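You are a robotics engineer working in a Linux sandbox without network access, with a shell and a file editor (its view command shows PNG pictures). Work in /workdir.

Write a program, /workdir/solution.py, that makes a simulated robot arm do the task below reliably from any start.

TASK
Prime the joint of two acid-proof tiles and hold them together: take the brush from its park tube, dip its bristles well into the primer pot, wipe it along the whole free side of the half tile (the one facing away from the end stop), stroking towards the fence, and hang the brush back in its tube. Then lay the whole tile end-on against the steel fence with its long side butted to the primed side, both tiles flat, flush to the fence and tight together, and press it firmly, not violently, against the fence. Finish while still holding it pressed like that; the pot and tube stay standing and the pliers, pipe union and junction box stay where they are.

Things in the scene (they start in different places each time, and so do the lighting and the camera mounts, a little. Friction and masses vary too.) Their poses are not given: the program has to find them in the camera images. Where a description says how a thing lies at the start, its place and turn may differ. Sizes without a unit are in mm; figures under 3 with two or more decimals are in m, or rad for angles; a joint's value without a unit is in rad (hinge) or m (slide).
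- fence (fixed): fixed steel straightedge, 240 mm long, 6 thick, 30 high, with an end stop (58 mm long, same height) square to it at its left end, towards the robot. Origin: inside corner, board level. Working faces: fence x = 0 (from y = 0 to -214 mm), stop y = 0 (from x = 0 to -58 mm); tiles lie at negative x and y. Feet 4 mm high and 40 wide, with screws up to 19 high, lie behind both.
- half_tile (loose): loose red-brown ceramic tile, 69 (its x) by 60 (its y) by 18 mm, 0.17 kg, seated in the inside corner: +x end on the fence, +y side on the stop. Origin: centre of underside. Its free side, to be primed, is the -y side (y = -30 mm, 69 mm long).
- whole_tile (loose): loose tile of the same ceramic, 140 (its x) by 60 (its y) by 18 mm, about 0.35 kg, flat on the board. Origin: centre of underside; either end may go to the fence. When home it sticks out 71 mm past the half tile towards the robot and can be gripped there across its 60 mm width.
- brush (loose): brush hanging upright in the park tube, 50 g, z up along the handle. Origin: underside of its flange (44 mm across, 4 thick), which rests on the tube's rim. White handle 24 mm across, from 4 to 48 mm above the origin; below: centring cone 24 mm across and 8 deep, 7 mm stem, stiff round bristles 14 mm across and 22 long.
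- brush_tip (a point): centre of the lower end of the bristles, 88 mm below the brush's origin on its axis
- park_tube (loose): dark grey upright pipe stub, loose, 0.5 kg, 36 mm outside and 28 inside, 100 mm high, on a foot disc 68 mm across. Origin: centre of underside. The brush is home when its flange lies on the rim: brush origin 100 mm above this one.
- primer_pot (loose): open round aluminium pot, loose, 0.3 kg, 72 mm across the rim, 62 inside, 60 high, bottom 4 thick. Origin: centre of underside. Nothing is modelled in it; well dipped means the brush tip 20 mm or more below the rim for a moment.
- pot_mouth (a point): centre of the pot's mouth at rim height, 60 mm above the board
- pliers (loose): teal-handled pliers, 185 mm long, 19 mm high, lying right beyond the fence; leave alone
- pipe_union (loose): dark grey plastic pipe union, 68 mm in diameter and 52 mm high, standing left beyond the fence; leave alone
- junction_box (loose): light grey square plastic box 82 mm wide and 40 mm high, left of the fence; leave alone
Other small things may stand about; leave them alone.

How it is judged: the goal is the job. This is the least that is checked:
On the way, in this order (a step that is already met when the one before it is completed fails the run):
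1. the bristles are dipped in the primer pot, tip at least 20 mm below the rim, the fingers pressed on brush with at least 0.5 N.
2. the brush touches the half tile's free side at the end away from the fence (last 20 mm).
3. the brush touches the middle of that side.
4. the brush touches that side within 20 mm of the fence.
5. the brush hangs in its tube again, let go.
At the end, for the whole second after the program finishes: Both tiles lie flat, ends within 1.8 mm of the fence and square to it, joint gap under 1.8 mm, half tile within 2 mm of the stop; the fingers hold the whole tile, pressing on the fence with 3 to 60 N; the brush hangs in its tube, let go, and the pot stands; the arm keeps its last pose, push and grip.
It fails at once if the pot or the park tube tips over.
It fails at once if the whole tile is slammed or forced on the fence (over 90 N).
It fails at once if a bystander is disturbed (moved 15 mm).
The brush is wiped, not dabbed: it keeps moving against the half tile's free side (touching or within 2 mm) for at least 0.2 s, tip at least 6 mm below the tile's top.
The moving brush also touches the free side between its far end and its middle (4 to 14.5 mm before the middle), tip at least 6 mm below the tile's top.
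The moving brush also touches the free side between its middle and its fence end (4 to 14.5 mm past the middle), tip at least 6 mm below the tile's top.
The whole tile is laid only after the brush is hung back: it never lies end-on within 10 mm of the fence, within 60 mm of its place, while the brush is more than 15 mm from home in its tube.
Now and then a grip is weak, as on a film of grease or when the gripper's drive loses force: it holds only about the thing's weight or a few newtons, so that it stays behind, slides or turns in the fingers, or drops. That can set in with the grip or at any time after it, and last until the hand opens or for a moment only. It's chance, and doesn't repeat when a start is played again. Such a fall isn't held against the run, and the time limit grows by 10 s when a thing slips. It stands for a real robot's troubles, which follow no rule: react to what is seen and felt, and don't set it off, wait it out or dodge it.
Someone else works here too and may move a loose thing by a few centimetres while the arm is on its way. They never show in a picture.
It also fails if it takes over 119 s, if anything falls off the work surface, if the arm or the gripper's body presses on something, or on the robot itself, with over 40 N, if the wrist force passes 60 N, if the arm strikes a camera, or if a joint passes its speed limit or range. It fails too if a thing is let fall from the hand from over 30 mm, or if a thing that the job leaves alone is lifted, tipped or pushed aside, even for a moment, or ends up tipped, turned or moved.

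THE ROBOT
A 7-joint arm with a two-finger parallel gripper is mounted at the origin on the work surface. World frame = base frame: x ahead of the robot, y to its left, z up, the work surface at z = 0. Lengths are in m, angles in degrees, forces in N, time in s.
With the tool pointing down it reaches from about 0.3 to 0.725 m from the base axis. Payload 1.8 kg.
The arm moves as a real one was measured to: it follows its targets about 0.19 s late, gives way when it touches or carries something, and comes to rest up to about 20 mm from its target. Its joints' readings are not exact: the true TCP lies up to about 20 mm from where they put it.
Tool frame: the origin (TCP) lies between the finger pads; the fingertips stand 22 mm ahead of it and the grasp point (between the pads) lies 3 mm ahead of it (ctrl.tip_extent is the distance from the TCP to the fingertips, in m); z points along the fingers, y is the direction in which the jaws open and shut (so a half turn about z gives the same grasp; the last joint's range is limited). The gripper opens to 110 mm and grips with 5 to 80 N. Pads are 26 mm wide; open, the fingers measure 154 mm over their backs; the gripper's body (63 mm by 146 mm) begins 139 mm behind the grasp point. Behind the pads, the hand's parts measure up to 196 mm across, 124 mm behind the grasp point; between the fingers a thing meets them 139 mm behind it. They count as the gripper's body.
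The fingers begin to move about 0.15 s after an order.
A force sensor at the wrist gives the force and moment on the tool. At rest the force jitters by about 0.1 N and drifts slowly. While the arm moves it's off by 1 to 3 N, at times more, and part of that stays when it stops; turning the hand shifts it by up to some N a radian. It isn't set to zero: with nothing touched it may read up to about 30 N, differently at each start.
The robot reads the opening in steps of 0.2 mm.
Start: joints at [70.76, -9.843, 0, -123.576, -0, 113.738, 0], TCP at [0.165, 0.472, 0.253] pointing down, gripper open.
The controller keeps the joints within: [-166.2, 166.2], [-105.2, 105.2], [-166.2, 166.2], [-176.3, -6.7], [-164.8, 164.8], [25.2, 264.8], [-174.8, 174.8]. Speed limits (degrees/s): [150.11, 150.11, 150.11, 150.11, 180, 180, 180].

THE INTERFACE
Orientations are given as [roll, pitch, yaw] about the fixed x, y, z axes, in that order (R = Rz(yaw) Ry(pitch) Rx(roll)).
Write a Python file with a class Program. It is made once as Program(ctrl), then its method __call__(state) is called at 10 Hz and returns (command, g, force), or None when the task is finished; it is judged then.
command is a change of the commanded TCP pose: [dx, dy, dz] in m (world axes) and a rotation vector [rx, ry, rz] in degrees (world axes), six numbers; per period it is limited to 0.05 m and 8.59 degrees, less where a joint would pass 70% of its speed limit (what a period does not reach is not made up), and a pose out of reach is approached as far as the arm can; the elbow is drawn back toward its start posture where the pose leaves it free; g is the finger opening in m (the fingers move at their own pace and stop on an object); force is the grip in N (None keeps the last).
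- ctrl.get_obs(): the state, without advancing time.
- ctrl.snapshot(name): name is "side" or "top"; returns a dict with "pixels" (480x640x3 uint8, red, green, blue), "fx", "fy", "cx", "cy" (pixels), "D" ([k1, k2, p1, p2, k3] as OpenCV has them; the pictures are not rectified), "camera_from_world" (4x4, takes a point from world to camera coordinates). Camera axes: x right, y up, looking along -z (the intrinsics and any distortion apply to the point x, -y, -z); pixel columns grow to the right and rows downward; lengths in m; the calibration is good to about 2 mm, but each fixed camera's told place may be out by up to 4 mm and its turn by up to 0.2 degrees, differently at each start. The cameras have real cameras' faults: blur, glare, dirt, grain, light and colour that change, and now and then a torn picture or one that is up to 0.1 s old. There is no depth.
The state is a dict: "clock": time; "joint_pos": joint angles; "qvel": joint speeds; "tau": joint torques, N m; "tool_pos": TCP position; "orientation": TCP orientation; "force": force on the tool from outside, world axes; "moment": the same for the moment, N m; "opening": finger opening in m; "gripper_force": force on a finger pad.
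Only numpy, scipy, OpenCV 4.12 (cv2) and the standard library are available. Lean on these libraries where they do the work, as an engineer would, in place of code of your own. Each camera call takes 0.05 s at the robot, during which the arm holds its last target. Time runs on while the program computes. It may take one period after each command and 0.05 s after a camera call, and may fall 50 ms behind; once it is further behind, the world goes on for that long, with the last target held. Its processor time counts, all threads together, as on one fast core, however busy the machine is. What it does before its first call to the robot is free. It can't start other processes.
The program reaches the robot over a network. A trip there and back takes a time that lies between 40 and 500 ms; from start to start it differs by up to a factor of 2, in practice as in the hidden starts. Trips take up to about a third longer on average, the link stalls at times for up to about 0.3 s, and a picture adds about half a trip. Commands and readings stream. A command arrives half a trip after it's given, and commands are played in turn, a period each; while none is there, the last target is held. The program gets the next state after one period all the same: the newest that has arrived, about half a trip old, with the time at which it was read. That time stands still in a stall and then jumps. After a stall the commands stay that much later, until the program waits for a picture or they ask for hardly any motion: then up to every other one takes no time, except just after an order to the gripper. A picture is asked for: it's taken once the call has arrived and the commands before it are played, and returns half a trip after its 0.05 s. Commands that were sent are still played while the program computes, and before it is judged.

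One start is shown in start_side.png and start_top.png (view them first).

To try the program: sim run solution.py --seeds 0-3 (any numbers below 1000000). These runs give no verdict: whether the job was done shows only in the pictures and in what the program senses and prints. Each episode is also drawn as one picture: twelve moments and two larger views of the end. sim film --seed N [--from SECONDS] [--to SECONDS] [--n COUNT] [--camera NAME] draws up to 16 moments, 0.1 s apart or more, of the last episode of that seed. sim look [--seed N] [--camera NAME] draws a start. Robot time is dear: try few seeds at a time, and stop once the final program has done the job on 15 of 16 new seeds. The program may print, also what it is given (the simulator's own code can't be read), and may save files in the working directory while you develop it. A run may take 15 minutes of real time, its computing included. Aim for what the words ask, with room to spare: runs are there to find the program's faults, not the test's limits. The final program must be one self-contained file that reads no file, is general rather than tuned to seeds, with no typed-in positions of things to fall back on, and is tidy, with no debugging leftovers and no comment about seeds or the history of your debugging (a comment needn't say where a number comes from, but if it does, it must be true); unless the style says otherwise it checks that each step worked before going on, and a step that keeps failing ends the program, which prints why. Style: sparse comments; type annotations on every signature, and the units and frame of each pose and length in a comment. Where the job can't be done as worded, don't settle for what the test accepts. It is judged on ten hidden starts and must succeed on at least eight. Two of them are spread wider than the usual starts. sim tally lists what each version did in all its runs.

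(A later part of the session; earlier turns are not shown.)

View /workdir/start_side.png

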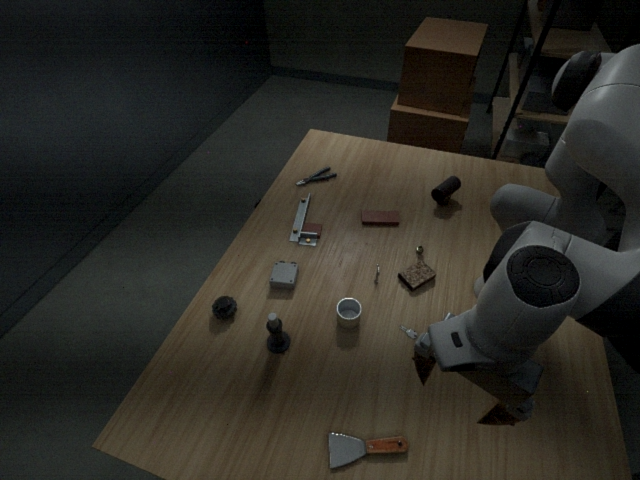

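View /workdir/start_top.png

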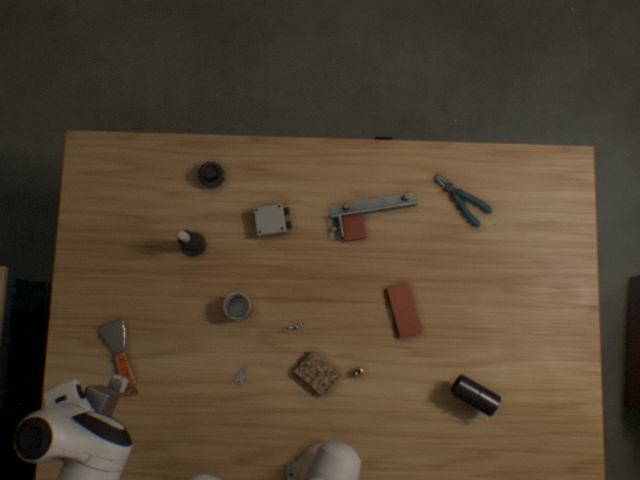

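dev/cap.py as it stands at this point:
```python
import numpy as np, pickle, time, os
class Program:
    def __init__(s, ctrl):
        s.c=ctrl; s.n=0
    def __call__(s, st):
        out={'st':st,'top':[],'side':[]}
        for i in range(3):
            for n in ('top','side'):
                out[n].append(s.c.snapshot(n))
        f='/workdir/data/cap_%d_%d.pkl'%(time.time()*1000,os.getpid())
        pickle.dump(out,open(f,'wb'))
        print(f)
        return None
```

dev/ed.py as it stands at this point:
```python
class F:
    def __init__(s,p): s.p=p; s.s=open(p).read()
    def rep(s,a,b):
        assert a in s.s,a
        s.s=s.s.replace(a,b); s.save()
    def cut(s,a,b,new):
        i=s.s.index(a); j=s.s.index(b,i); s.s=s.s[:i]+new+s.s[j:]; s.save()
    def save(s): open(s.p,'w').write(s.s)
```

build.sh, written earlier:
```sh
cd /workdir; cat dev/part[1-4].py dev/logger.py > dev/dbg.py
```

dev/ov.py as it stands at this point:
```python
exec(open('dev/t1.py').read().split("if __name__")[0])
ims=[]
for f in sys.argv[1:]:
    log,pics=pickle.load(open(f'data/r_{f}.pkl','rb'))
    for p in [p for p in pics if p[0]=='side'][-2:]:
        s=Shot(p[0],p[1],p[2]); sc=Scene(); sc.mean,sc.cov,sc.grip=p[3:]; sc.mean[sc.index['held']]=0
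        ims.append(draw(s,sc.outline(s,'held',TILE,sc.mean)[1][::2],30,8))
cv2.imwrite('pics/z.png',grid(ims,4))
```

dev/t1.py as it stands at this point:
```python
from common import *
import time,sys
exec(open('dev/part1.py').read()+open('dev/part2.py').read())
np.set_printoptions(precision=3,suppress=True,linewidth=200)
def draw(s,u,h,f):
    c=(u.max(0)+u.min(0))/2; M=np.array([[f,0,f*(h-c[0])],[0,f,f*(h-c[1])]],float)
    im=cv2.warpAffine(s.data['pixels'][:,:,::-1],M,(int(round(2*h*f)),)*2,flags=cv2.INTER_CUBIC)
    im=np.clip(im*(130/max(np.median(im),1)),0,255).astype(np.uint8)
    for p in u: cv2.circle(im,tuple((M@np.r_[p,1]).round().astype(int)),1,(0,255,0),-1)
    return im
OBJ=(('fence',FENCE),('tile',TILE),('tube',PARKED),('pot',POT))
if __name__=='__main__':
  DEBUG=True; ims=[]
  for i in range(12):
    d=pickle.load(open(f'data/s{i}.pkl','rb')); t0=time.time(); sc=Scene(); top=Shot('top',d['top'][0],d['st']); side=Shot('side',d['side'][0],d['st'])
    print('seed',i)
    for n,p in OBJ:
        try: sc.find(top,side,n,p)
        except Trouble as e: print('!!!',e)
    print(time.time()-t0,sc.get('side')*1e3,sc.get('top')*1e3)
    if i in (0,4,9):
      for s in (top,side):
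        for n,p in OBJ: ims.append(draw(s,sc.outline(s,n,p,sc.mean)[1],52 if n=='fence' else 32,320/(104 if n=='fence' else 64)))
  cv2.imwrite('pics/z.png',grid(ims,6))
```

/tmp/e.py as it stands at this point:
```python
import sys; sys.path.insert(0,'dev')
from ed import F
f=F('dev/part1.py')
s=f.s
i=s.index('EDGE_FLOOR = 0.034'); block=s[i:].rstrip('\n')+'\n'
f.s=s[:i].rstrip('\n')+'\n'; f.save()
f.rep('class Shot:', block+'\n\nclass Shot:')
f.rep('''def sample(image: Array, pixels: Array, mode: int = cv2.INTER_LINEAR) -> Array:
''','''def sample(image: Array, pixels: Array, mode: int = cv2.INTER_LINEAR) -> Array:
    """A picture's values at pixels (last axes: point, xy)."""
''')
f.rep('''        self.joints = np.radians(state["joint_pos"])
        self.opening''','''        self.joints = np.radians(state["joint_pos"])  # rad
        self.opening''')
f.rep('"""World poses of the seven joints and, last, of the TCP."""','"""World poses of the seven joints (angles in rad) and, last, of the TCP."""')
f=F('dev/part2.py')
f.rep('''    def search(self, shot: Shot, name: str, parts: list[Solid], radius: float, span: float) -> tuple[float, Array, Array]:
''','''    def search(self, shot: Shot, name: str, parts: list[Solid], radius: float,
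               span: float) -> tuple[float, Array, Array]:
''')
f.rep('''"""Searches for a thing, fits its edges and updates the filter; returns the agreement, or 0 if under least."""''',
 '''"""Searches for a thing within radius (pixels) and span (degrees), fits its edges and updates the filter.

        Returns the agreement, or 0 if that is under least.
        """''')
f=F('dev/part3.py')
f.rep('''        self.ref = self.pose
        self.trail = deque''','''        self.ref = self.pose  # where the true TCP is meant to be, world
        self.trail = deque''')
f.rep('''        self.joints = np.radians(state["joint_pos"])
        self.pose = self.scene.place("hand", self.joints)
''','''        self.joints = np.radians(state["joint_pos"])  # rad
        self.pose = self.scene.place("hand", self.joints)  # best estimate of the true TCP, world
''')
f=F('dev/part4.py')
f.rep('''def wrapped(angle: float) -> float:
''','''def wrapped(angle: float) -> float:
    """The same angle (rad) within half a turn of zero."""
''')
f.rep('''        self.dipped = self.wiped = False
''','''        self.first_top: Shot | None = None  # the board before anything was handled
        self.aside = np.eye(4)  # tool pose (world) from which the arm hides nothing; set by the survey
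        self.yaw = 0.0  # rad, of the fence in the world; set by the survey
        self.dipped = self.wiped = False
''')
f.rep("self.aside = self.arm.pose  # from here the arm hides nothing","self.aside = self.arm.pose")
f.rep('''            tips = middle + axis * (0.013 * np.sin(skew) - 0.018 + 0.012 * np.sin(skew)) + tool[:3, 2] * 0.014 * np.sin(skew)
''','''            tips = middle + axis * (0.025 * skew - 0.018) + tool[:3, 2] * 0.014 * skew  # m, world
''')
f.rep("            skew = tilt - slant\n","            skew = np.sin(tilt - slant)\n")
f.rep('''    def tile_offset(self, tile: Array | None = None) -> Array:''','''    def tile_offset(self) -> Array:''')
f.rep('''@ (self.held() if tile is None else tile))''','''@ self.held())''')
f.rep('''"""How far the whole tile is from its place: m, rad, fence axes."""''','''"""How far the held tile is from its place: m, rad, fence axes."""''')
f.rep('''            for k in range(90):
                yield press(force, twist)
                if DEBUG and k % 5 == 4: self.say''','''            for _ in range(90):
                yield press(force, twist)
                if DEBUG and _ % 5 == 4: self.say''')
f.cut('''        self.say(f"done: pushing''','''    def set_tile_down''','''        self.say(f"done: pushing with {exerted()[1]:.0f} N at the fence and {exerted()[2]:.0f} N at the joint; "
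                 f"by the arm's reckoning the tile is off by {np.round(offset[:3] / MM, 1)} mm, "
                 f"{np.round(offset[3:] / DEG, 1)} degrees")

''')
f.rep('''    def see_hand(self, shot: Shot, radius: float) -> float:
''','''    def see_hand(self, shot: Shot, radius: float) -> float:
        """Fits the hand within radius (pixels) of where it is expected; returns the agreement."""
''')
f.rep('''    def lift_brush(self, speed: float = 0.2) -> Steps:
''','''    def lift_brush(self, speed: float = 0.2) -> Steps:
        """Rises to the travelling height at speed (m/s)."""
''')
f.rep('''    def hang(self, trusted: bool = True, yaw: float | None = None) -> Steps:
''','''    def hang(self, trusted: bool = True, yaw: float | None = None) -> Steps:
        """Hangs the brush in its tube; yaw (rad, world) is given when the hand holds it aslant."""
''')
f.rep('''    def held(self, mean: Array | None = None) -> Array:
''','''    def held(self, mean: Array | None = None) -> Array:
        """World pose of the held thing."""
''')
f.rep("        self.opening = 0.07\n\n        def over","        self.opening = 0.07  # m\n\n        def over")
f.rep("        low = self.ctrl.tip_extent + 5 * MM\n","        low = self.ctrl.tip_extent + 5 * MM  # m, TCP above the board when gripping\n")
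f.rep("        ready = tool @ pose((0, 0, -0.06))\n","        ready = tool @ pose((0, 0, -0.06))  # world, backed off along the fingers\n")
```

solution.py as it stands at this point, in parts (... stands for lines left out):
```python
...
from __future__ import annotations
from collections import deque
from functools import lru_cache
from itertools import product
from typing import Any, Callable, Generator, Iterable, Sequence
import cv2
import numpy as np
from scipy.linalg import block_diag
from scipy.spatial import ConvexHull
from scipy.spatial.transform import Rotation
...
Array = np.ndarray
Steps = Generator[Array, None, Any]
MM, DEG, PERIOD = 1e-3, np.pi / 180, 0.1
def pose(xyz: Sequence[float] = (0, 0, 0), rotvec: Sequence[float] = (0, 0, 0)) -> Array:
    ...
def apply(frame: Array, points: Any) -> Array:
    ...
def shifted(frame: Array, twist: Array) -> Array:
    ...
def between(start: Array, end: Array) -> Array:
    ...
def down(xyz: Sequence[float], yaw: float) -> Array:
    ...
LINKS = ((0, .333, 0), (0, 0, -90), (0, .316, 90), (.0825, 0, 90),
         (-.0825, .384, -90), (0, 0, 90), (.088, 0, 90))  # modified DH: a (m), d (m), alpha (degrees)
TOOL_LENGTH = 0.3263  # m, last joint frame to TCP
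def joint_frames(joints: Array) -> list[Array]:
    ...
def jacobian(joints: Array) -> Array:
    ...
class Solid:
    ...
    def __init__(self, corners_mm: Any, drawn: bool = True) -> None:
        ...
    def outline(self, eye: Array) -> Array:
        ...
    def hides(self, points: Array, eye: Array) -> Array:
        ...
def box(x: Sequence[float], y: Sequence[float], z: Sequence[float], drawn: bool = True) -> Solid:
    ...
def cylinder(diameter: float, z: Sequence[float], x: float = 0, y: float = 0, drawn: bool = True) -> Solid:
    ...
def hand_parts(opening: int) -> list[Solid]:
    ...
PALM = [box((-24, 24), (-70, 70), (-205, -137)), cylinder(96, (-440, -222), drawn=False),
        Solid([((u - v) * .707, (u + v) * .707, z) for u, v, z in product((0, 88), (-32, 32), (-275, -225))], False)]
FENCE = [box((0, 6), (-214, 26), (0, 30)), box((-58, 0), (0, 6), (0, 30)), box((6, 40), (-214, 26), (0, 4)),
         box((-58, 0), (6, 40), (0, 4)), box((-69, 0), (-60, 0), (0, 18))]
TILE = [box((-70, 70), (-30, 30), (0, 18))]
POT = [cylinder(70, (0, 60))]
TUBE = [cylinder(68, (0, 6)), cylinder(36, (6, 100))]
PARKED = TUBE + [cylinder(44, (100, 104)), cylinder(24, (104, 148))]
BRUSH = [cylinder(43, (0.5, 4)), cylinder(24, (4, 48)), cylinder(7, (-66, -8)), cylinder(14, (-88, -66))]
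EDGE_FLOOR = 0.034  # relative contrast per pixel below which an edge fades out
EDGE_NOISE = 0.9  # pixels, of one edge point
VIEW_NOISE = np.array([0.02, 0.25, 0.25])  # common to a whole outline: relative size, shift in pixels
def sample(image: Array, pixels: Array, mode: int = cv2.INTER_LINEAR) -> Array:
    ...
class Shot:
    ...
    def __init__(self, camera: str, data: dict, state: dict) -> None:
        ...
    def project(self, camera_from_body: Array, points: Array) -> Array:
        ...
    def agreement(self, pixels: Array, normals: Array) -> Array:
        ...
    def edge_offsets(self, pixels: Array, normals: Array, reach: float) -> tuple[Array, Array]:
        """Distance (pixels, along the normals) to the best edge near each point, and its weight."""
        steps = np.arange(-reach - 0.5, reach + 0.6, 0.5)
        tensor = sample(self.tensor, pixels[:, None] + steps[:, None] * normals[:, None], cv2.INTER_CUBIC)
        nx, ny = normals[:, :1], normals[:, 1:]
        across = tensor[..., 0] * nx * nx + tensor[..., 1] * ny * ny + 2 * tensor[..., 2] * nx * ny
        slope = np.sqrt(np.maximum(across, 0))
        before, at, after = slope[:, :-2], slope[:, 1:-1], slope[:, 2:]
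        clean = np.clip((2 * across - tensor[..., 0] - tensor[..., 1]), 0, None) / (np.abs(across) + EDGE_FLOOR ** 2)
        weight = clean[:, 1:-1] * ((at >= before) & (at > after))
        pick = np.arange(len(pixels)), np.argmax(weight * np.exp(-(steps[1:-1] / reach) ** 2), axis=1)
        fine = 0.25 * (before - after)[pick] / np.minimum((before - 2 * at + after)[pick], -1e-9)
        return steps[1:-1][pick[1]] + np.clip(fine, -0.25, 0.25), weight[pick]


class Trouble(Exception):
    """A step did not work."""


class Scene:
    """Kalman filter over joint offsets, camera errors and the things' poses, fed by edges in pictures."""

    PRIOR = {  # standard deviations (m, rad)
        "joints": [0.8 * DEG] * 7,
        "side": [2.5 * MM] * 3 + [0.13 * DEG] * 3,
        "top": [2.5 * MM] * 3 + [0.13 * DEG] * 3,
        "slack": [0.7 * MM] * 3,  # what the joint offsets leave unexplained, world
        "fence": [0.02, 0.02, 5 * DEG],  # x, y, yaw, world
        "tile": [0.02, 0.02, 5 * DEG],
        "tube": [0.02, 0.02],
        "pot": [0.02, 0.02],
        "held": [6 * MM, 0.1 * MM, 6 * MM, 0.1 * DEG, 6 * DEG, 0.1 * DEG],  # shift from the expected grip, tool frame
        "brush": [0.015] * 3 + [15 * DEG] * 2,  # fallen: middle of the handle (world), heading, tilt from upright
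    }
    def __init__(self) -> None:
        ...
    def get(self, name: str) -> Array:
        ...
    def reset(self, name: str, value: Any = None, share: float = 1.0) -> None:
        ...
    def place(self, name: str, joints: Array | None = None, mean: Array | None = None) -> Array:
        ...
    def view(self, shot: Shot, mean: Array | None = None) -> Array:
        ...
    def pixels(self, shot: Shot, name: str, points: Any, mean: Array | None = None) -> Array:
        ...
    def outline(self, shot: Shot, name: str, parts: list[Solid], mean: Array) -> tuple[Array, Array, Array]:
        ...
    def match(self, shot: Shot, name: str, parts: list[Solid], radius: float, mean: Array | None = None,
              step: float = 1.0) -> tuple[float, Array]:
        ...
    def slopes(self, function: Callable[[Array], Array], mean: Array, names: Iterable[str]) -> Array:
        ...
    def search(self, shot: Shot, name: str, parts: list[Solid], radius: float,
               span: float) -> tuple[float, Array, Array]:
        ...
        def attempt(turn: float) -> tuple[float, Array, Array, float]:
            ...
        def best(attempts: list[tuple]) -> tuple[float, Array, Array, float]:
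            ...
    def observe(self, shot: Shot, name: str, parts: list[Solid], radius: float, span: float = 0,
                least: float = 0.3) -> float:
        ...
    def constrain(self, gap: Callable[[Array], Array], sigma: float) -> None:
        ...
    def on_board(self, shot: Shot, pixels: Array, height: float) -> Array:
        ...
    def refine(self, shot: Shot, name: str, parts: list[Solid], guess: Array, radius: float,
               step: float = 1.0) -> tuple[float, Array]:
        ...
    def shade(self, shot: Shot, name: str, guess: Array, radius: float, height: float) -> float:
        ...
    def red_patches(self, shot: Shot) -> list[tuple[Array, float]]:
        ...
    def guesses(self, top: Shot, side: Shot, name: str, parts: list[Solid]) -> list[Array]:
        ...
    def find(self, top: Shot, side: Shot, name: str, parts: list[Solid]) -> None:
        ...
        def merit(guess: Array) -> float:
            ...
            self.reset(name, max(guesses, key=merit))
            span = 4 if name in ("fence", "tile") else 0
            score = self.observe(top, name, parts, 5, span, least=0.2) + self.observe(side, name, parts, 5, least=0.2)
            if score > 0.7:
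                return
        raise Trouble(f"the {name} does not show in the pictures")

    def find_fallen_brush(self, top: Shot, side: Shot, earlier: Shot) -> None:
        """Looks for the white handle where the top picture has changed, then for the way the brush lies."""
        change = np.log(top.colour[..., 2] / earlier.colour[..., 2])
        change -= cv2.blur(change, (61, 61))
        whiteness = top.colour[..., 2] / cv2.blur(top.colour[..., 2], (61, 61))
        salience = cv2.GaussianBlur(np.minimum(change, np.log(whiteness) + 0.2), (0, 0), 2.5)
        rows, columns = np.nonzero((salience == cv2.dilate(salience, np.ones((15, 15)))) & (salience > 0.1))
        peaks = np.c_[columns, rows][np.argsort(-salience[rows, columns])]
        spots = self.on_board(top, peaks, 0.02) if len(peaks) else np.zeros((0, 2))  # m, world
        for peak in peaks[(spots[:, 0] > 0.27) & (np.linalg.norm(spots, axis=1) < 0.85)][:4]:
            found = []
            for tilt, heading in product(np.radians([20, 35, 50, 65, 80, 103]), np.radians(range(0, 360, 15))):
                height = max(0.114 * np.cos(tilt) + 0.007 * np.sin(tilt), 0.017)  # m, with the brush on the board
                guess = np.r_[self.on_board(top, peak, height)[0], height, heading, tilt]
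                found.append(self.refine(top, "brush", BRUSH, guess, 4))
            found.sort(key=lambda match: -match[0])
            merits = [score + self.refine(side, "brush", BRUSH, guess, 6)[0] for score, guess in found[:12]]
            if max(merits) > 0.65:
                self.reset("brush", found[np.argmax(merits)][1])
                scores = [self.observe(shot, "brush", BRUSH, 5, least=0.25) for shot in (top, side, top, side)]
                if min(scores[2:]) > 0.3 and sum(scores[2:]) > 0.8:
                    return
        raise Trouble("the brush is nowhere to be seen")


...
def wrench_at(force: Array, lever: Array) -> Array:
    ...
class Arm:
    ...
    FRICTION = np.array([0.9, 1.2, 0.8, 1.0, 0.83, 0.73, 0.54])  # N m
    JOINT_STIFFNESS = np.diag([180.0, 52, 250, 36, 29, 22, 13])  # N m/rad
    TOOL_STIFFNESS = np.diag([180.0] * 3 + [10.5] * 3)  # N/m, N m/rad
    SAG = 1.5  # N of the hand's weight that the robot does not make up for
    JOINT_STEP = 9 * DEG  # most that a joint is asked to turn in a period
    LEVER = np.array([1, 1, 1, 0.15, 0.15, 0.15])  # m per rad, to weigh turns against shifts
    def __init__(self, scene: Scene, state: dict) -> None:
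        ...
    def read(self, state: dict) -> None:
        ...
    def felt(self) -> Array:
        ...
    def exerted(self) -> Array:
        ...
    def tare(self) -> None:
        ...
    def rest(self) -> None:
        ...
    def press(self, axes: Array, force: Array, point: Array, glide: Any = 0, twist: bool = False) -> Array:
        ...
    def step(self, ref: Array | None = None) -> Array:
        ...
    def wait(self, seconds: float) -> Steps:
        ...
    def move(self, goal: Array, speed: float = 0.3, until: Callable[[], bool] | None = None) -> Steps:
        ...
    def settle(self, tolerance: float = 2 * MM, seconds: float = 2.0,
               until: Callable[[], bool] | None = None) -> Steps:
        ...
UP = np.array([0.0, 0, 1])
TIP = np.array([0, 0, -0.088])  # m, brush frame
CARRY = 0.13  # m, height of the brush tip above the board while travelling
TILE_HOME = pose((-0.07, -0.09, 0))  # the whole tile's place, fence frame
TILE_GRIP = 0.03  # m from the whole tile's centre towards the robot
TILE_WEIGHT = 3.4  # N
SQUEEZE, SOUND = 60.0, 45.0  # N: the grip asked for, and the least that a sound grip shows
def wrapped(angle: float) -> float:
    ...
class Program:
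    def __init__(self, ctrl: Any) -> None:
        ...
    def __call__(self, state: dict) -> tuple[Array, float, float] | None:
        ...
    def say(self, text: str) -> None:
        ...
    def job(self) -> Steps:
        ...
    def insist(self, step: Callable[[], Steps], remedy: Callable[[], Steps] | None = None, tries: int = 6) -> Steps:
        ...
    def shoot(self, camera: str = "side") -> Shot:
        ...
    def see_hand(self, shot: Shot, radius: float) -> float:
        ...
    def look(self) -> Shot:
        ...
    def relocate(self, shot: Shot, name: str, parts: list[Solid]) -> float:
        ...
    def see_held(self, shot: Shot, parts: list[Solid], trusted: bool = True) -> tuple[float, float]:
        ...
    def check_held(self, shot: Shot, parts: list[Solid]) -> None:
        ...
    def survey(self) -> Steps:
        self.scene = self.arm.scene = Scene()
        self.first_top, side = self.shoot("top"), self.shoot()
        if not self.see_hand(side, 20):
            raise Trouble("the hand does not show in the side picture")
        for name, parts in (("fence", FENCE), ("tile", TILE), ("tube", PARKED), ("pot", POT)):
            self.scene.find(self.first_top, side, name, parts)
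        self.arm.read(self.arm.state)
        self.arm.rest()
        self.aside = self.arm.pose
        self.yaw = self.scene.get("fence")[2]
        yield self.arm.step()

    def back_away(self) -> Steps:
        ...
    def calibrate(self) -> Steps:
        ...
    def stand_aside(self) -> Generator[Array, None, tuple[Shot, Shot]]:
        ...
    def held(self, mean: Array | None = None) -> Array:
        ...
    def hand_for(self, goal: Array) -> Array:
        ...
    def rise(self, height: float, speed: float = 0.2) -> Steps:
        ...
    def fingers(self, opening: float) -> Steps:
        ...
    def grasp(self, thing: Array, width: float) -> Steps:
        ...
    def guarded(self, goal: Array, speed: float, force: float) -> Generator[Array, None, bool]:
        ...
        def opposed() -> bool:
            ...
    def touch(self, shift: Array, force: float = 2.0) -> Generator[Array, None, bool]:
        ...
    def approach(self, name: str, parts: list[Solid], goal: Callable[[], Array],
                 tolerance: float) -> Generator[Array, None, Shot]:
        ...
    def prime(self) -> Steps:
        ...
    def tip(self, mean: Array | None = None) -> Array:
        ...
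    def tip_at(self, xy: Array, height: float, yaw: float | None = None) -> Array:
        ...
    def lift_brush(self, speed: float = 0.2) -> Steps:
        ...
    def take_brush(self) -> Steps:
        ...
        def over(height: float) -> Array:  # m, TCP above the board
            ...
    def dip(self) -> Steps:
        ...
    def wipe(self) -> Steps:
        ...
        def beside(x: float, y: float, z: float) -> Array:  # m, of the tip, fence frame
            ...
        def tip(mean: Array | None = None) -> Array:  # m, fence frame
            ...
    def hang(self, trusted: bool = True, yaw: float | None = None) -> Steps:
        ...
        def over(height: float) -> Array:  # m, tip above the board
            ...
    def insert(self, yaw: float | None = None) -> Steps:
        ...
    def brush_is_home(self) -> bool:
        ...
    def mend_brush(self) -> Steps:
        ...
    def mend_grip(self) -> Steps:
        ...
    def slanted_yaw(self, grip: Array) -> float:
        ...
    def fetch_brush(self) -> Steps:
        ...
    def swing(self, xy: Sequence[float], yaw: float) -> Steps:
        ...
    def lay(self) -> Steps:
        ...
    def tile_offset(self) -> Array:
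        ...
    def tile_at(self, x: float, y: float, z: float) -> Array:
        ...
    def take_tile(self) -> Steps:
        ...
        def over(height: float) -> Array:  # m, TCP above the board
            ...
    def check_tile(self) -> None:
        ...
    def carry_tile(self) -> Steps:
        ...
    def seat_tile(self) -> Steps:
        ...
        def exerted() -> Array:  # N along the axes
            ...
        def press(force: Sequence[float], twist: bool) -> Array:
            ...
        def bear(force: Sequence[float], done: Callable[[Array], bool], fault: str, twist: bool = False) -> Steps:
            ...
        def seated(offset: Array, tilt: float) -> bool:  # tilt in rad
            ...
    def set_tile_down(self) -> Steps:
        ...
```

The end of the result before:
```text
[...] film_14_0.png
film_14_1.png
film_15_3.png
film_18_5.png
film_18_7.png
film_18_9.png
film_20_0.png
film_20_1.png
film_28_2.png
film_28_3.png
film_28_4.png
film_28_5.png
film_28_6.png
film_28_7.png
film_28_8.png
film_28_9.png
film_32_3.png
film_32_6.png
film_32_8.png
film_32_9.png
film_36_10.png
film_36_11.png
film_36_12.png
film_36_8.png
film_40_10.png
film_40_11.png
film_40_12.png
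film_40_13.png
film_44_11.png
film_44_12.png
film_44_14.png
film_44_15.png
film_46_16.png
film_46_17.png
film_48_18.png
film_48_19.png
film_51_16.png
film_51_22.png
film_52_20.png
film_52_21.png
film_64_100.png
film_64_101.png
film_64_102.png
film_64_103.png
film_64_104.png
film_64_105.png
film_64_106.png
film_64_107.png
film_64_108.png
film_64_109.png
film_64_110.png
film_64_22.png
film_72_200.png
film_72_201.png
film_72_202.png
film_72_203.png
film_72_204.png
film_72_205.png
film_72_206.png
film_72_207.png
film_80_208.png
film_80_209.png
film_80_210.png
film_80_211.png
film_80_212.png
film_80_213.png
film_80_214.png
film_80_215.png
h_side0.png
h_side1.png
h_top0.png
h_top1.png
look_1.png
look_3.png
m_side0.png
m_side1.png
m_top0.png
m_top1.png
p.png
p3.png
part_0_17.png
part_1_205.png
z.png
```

```bash
cd /workdir && for s in $(seq 200 215); do sim film --seed $s --n 2 --camera top; done; python3 - <<'EOF'
import cv2,glob
for f in sorted(glob.glob('pics/part_*_2??.png'))[:3]: print(f,cv2.imread(f).shape)
EOF
```

```text
picture: /workdir/pics/part_2_200.png
picture: /workdir/pics/part_3_201.png
picture: /workdir/pics/part_4_202.png
picture: /workdir/pics/part_5_203.png
picture: /workdir/pics/part_6_204.png
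picture: /workdir/pics/part_7_205.png
picture: /workdir/pics/part_8_206.png
picture: /workdir/pics/part_9_207.png
picture: /workdir/pics/part_10_208.png
picture: /workdir/pics/part_11_209.png
picture: /workdir/pics/part_12_210.png
picture: /workdir/pics/part_13_211.png
picture: /workdir/pics/part_14_212.png
picture: /workdir/pics/part_15_213.png
picture: /workdir/pics/part_16_214.png
picture: /workdir/pics/part_17_215.png
pics/part_10_208.png (450, 1200, 3)
pics/part_11_209.png (450, 1200, 3)
pics/part_12_210.png (450, 1200, 3)
```

```bash
cd /workdir && python3 - <<'EOF'
import cv2,numpy as np
ims=[]
for k,s in enumerate(range(200,216)):
    im=cv2.imread(f'pics/part_{k+2}_{s}.png'); a,b=im[110:420,130:520],im[110:420,730:1120]
    a=a*(140/np.median(a)); b=b*(140/np.median(b))
    o=np.dstack([a.mean(2),a.mean(2),b.mean(2)]); o=np.clip(o,0,255).astype(np.uint8).copy()
    cv2.putText(o,str(s),(5,20),0,.7,(0,255,255),2); ims.append(o)
cv2.imwrite('pics/z.png',np.vstack([np.hstack(ims[i:i+4]) for i in range(0,16,4)]))
EOF
```

View /workdir/pics/z.png

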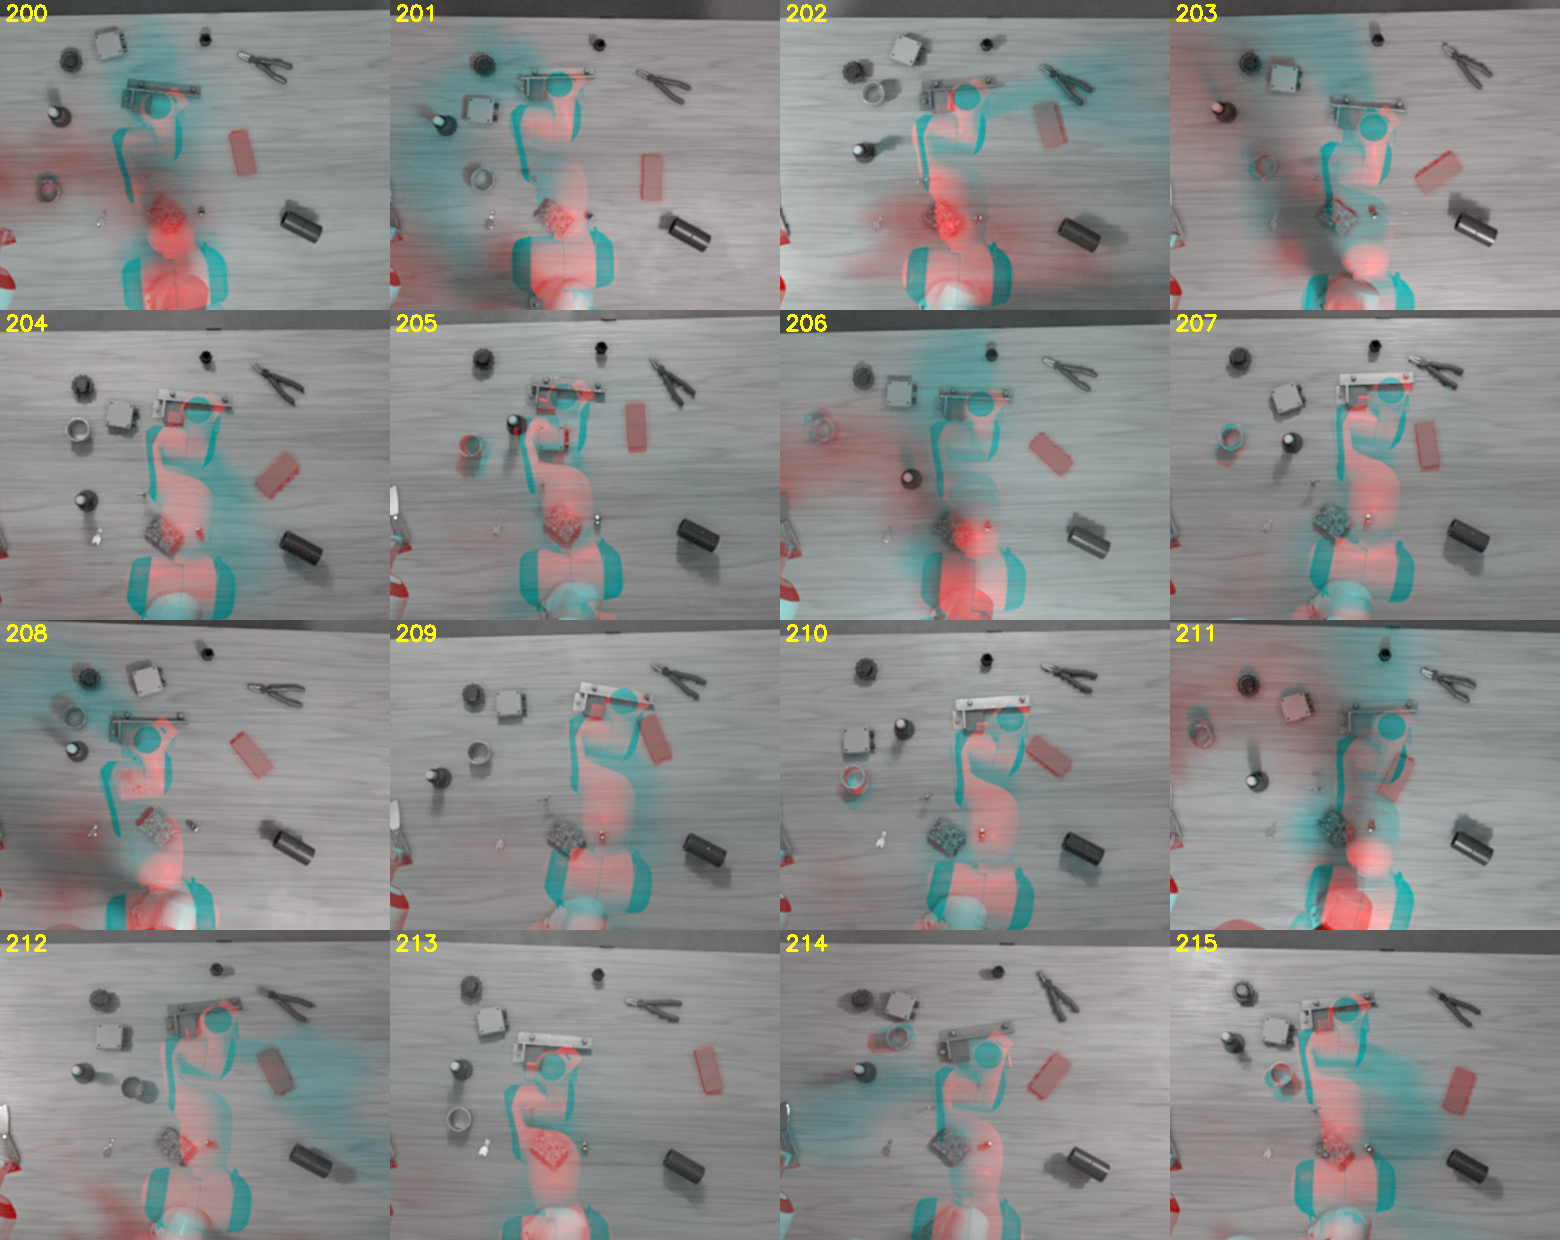

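```bash
cd /workdir && for s in $(seq 200 215); do sim film --seed $s --n 2 --camera side >/dev/null; done; python3 - <<'EOF'
import cv2,numpy as np
ims=[]
for k,s in enumerate(range(200,216)):
    im=cv2.imread(f'pics/part_{k+18}_{s}.png'); a,b=im[150:360,190:450],im[150:360,790:1050]
    a=a*(140/np.median(a)); b=b*(140/np.median(b))
    o=np.dstack([a.mean(2),a.mean(2),b.mean(2)]); o=cv2.resize(np.clip(o,0,255).astype(np.uint8),None,fx=1.6,fy=1.6,interpolation=cv2.INTER_CUBIC)
    cv2.putText(o,str(s),(5,20),0,.7,(0,255,255),2); ims.append(o)
cv2.imwrite('pics/z.png',np.vstack([np.hstack(ims[i:i+4]) for i in range(0,16,4)]))
EOF
sim run dev/cap.py --seeds 205 | grep cap_
```

View /workdir/pics/z.png

```text
    /workdir/data/cap_1799224584915_26301.pkl
```

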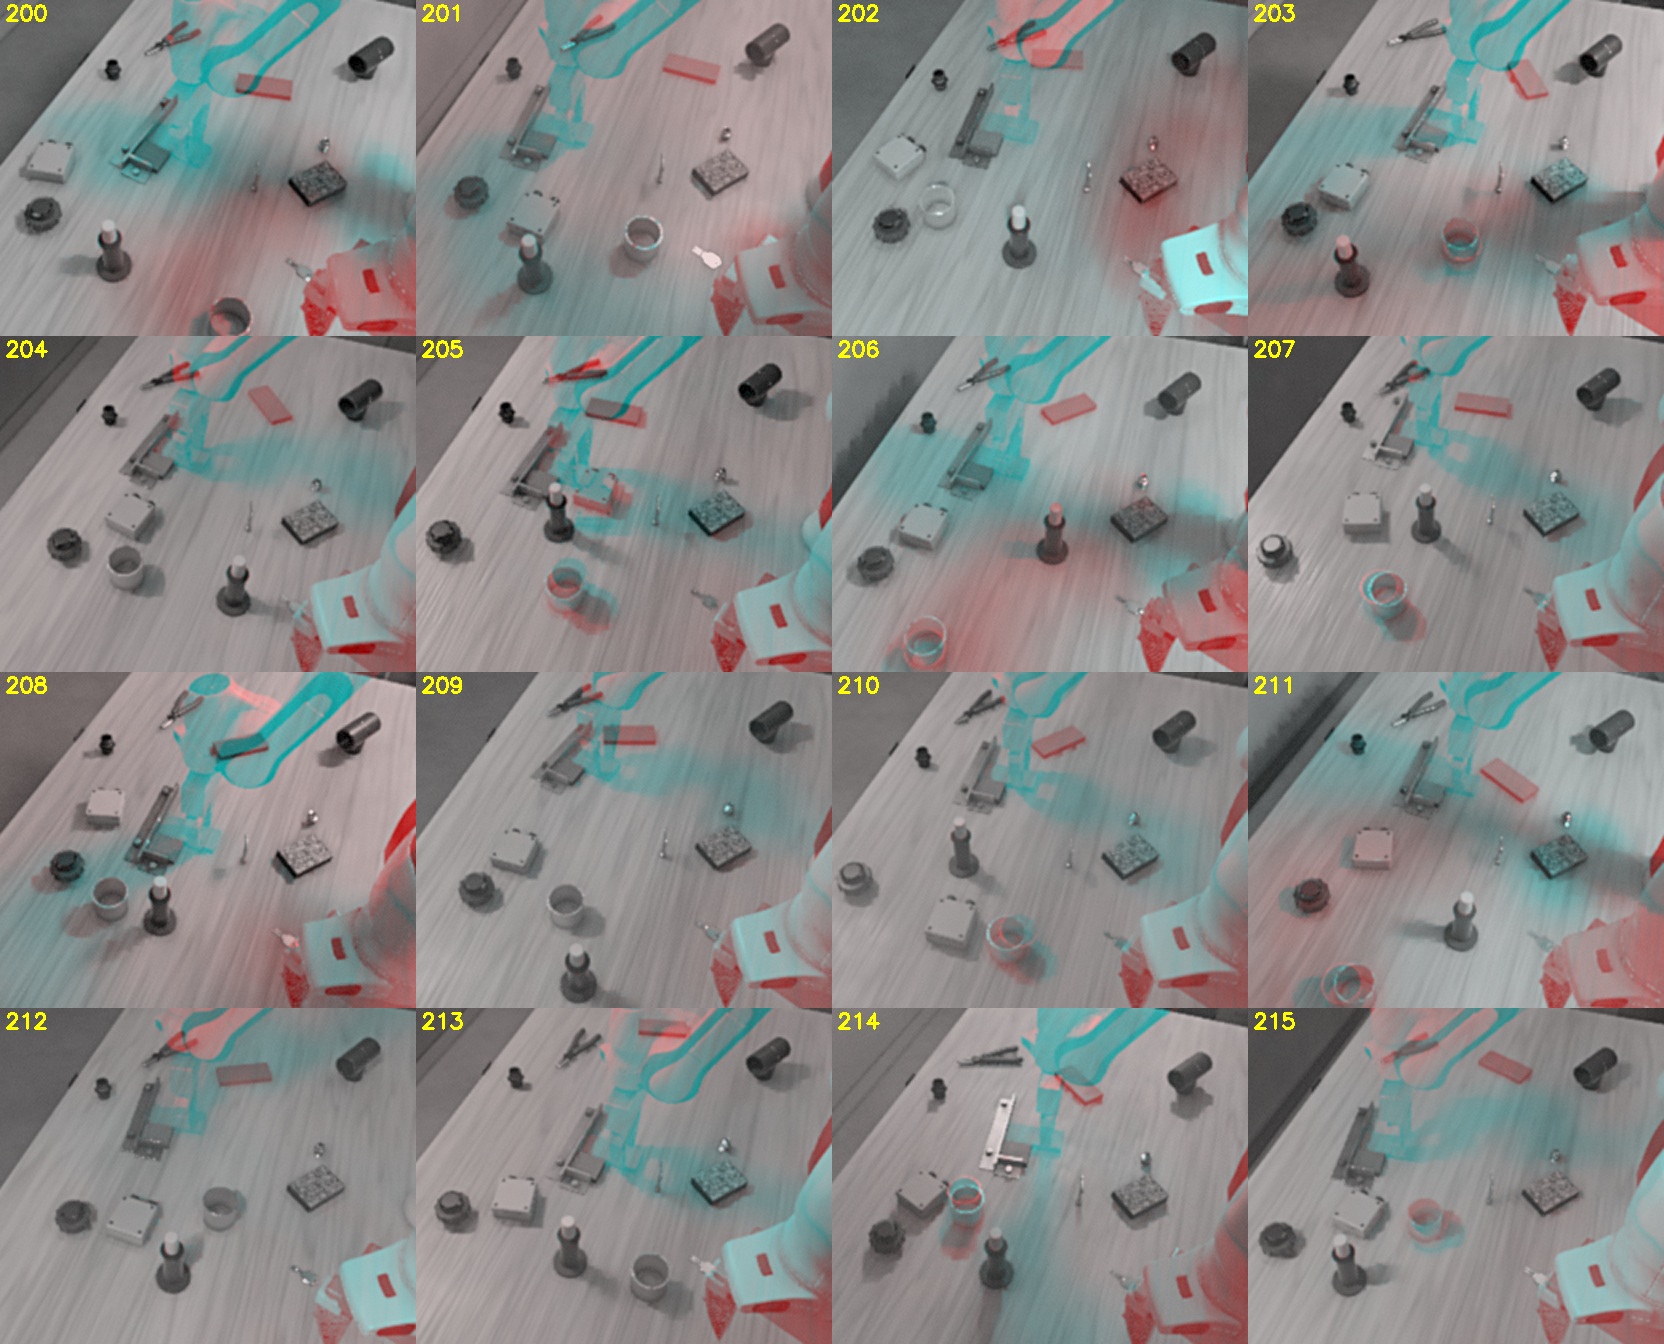

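```bash
cd /workdir && mv data/cap_*_26301.pkl data/s205.pkl && cat > dev/t8.py <<'EOF'
import sys,pickle,glob,time; sys.path.insert(0,'.')
from solution import *
Scene.PRIOR["box"]=[.02,.02,5*DEG]
BOX=[box((-41,41),(-41,41),(0,40))]
np.set_printoptions(precision=2,suppress=True)
def load(f):
    d=pickle.load(open(f,'rb'))
    if isinstance(d,dict): return Shot('top',d['top'][0],d['st']),Shot('side',d['side'][0],d['st'])
    p=d[1]; return Shot('top',p[0][1],p[0][2]),Shot('side',p[1][1],p[1][2])
for f in sorted(glob.glob('data/s*.pkl')+glob.glob('data/r_*.pkl')):
    top,side=load(f); sc=Scene()
    try:
        for n,p in (("fence", FENCE), ("tile", TILE), ("tube", PARKED), ("pot", POT)): sc.find(top,side,n,p)
    except Trouble as e: print(f,e); continue
    F=sc.place('fence'); t=time.process_time()
    found=[sc.refine(top,'box',BOX,np.r_[apply(F,(x,y,0))[:2],yaw*DEG],18,1.5) for x,y in ((-.13,-.06),(-.13,-.14),(-.05,-.14)) for yaw in range(0,90,6)]
    s,g=max(found,key=lambda m:m[0]); sc.reset('box',g)
    a=sc.observe(top,'box',BOX,3,4,least=.2); b=sc.observe(side,'box',BOX,4,least=.2)
    c=apply(np.linalg.inv(F)@sc.place('box'),[(x,y,0) for x in(-.041,.041) for y in (-.041,.041)])[:,:2]*1e3
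    print(f,'%.2f %.2f %.2f shade %.2f t %.2f'%(s,a,b,sc.shade(top,'box',sc.get('box'),.02,.04),time.process_time()-t),c.round().tolist())
    if '205' in f:
        X,Y=np.meshgrid(np.arange(.05,-.22,-.0005),np.arange(.06,-.2,-.0005),indexing='ij')
        im=sample(top.data['pixels'],sc.pixels(top,'fence',np.dstack([X,Y,X*0+.02])),cv2.INTER_CUBIC)[:,:,::-1].copy()
        cv2.rectangle(im,(240,100),(360,380),(0,255,0)); cv2.imwrite('pics/z.png',im)
EOF
python3 dev/t8.py
```

View /workdir/pics/z.png

```text
data/r_12250.pkl 0.34 0.35 0.24 shade 1.02 t 0.14 [[-96.0, -143.0], [-83.0, -62.0], [-15.0, -156.0], [-2.0, -75.0]]
data/r_12695.pkl 0.35 0.36 0.00 shade 0.94 t 0.15 [[-69.0, -150.0], [-83.0, -69.0], [12.0, -135.0], [-3.0, -54.0]]
data/r_12726.pkl 0.38 0.39 0.00 shade 1.11 t 0.22 [[-77.0, -151.0], [-88.0, -70.0], [4.0, -140.0], [-7.0, -59.0]]
data/r_13420.pkl 0.36 0.31 0.25 shade 1.13 t 0.15 [[-99.0, -153.0], [-100.0, -71.0], [-17.0, -152.0], [-18.0, -70.0]]
data/r_16750.pkl 0.39 0.41 0.00 shade 0.99 t 0.15 [[-84.0, -141.0], [-83.0, -59.0], [-2.0, -142.0], [-1.0, -60.0]]
data/r_17279.pkl 0.38 0.39 0.00 shade 1.03 t 0.16 [[-85.0, -144.0], [-85.0, -62.0], [-3.0, -143.0], [-3.0, -61.0]]
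data/r_17282.pkl 0.38 0.31 0.00 shade 1.13 t 0.14 [[-2.0, -143.0], [-84.0, -142.0], [-2.0, -61.0], [-84.0, -60.0]]
data/r_17434.pkl 0.39 0.39 0.00 shade 1.15 t 0.14 [[-91.0, -144.0], [-92.0, -62.0], [-9.0, -143.0], [-10.0, -61.0]]
data/r_8531.pkl 0.34 0.30 0.00 shade 1.18 t 0.15 [[-9.0, -150.0], [-91.0, -152.0], [-11.0, -68.0], [-93.0, -70.0]]
data/r_8532.pkl 0.45 0.44 0.00 shade 1.01 t 0.16 [[-84.0, -150.0], [-86.0, -68.0], [-2.0, -148.0], [-4.0, -66.0]]
data/r_8535.pkl 0.38 0.36 0.00 shade 0.99 t 0.15 [[-82.0, -142.0], [-83.0, -60.0], [0.0, -141.0], [-1.0, -59.0]]
data/r_8537.pkl 0.37 0.37 0.00 shade 1.00 t 0.16 [[-69.0, -142.0], [-70.0, -60.0], [13.0, -140.0], [12.0, -59.0]]
data/s0.pkl 0.35 0.36 0.00 shade 1.10 t 0.14 [[5.0, -141.0], [-77.0, -142.0], [5.0, -59.0], [-77.0, -60.0]]
data/s1.pkl 0.36 0.38 0.00 shade 1.18 t 0.14 [[-93.0, -137.0], [-85.0, -56.0], [-11.0, -145.0], [-4.0, -63.0]]
data/s10.pkl 0.42 0.43 0.00 shade 1.24 t 0.17 [[5.0, -141.0], [-77.0, -142.0], [4.0, -59.0], [-78.0, -60.0]]
data/s11.pkl 0.30 0.30 0.23 shade 1.05 t 0.14 [[-194.0, -83.0], [-214.0, -4.0], [-115.0, -64.0], [-134.0, 16.0]]
data/s2.pkl 0.38 0.39 0.00 shade 1.12 t 0.22 [[-10.0, -158.0], [-92.0, -157.0], [-9.0, -76.0], [-91.0, -75.0]]
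data/s205.pkl 0.69 0.70 0.52 shade 1.41 t 0.21 [[-198.0, -101.0], [-204.0, -20.0], [-116.0, -95.0], [-123.0, -13.0]]
data/s3.pkl 0.36 0.34 0.00 shade 1.09 t 0.14 [[-85.0, -153.0], [-85.0, -71.0], [-3.0, -154.0], [-3.0, -72.0]]
data/s4.pkl 0.45 0.31 0.20 shade 1.06 t 0.15 [[-2.0, -144.0], [-84.0, -147.0], [-5.0, -62.0], [-87.0, -65.0]]
data/s5.pkl 0.44 0.46 0.00 shade 1.02 t 0.15 [[-2.0, -141.0], [-84.0, -143.0], [-3.0, -59.0], [-85.0, -61.0]]
data/s6.pkl 0.42 0.41 0.00 shade 1.10 t 0.13 [[-85.0, -143.0], [-85.0, -61.0], [-3.0, -144.0], [-3.0, -62.0]]
data/s7.pkl 0.41 0.41 0.00 shade 0.98 t 0.13 [[-82.0, -149.0], [-87.0, -67.0], [0.0, -144.0], [-5.0, -62.0]]
data/s8.pkl 0.40 0.39 0.00 shade 1.07 t 0.13 [[-86.0, -143.0], [-85.0, -61.0], [-4.0, -143.0], [-3.0, -61.0]]
data/s9.pkl 0.35 0.31 0.23 shade 1.08 t 0.13 [[-89.0, -156.0], [-89.0, -74.0], [-7.0, -156.0], [-7.0, -74.0]]
```

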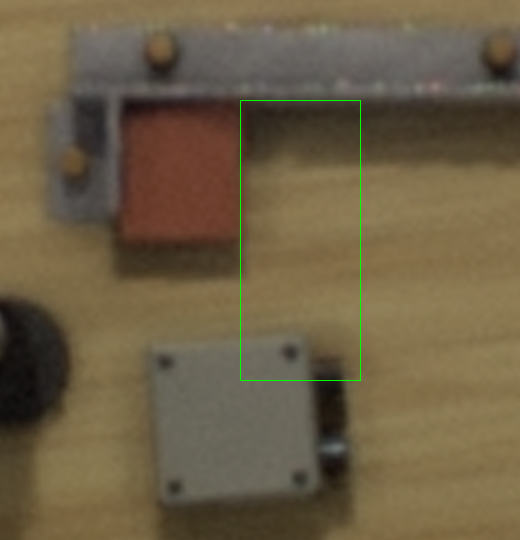

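```bash
cd /workdir && cat > /tmp/e.py <<'EOF'
import sys; sys.path.insert(0,'dev')
from ed import F
F('dev/part1.py').rep("POT = [","JUNCTION_BOX = [box((-41, 41), (-41, 41), (0, 40))]\nPOT = [")
f=F('dev/part2.py')
f.rep('''        "tube": [0.02, 0.02],
''','''        "box": [0.02, 0.02, 5 * DEG],
        "tube": [0.02, 0.02],
''')
f.rep('''    def find_fallen_brush(''','''    def box_in_the_way(self, top: Shot, side: Shot) -> bool:
        """Whether the junction box stands where the whole tile has to lie."""
        fence = self.place("fence")
        cells = apply(fence, [(-0.14, -0.05, 0), (-0.14, -0.13, 0)])[:, :2]  # m, world: by the tile's free end
        found = [self.refine(top, "box", JUNCTION_BOX, np.r_[cell, yaw], 18, 1.5)
                 for cell, yaw in product(cells, np.radians(range(0, 90, 5)))]
        score, guess = self.refine(top, "box", JUNCTION_BOX, max(found, key=lambda match: match[0])[1], 2, 0.5)
        score += self.refine(side, "box", JUNCTION_BOX, guess, 4)[0]
        x, y, _ = apply(np.linalg.inv(fence), (*guess[:2], 0)) / MM
        footprint = (x, y), (82, 82), (guess[2] - self.get("fence")[2]) / DEG  # mm, degrees, fence frame
        place = (-70, -90), (132, 52), 0  # likewise: the tile's, less 4 mm all round
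        if DEBUG: print("box", round(score, 2), footprint)
        return score > 0.95 and cv2.rotatedRectangleIntersection(footprint, place)[0] != cv2.INTERSECT_NONE

    def find_fallen_brush(''')
F('dev/part4.py').rep('''            self.scene.find(self.first_top, side, name, parts)
''','''            self.scene.find(self.first_top, side, name, parts)
        if self.scene.box_in_the_way(self.first_top, side):
            raise Trouble("the junction box stands in the whole tile's place and is not to be moved")
''')
EOF
python3 /tmp/e.py && sh dev/build.sh && cat > dev/t9.py <<'EOF'
import sys,pickle,glob; sys.path.insert(0,'dev')
import dbg; from dbg import *
def load(f):
    d=pickle.load(open(f,'rb'))
    if isinstance(d,dict): return Shot('top',d['top'][0],d['st']),Shot('side',d['side'][0],d['st'])
    p=d[1]; return Shot('top',p[0][1],p[0][2]),Shot('side',p[1][1],p[1][2])
for f in sorted(glob.glob('data/s*.pkl')+glob.glob('data/r_*.pkl')):
    top,side=load(f); sc=Scene(); dbg.DEBUG=False
    for n,p in (("fence", FENCE), ("tile", TILE), ("tube", PARKED), ("pot", POT)): sc.find(top,side,n,p)
    dbg.DEBUG=True; print(f,sc.box_in_the_way(top,side))
EOF
python3 dev/t9.py | paste - - | sed 's/np.float64//g' | awk '{print $2,$(NF-1),$NF}'; awk 'length>120{print FNR}' solution.py; grep -ci "debug\|seed" solution.py; sim run solution.py --seeds 205
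```

```text
0.44 data/r_12250.pkl False
0.49 data/r_12695.pkl False
0.34 data/r_12726.pkl False
0.41 data/r_13420.pkl False
0.37 data/r_16750.pkl False
0.36 data/r_17279.pkl False
0.35 data/r_17282.pkl False
0.32 data/r_17434.pkl False
0.41 data/r_8531.pkl False
0.46 data/r_8532.pkl False
0.42 data/r_8535.pkl False
0.35 data/r_8537.pkl False
0.42 data/s0.pkl False
0.37 data/s1.pkl False
0.34 data/s10.pkl False
0.61 data/s11.pkl False
0.21 data/s2.pkl False
1.25 data/s205.pkl True
0.35 data/s3.pkl False
0.53 data/s4.pkl False
0.2 data/s5.pkl False
0.39 data/s6.pkl False
0.22 data/s7.pkl False
0.3 data/s8.pkl False
0.36 data/s9.pkl False
0
seed 205: ran (12.77 s, 2.67 s of it while the program computed)
  peaks (forces smoothed over 0.04 s; joint_speed as a share of its limit): {'wrist_N': 1.39, 'joint_speed': 0.07}
  printed:
      1.0 s  survey: the junction box stands in the whole tile's place and is not to be moved
      4.3 s  survey: the junction box stands in the whole tile's place and is not to be moved
      7.4 s  survey: the junction box stands in the whole tile's place and is not to be moved
     10.5 s  giving up: the junction box stands in the whole tile's place and is not to be moved
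seed 205 drawn, picture: /workdir/pics/film_82_205.png
1 run
```

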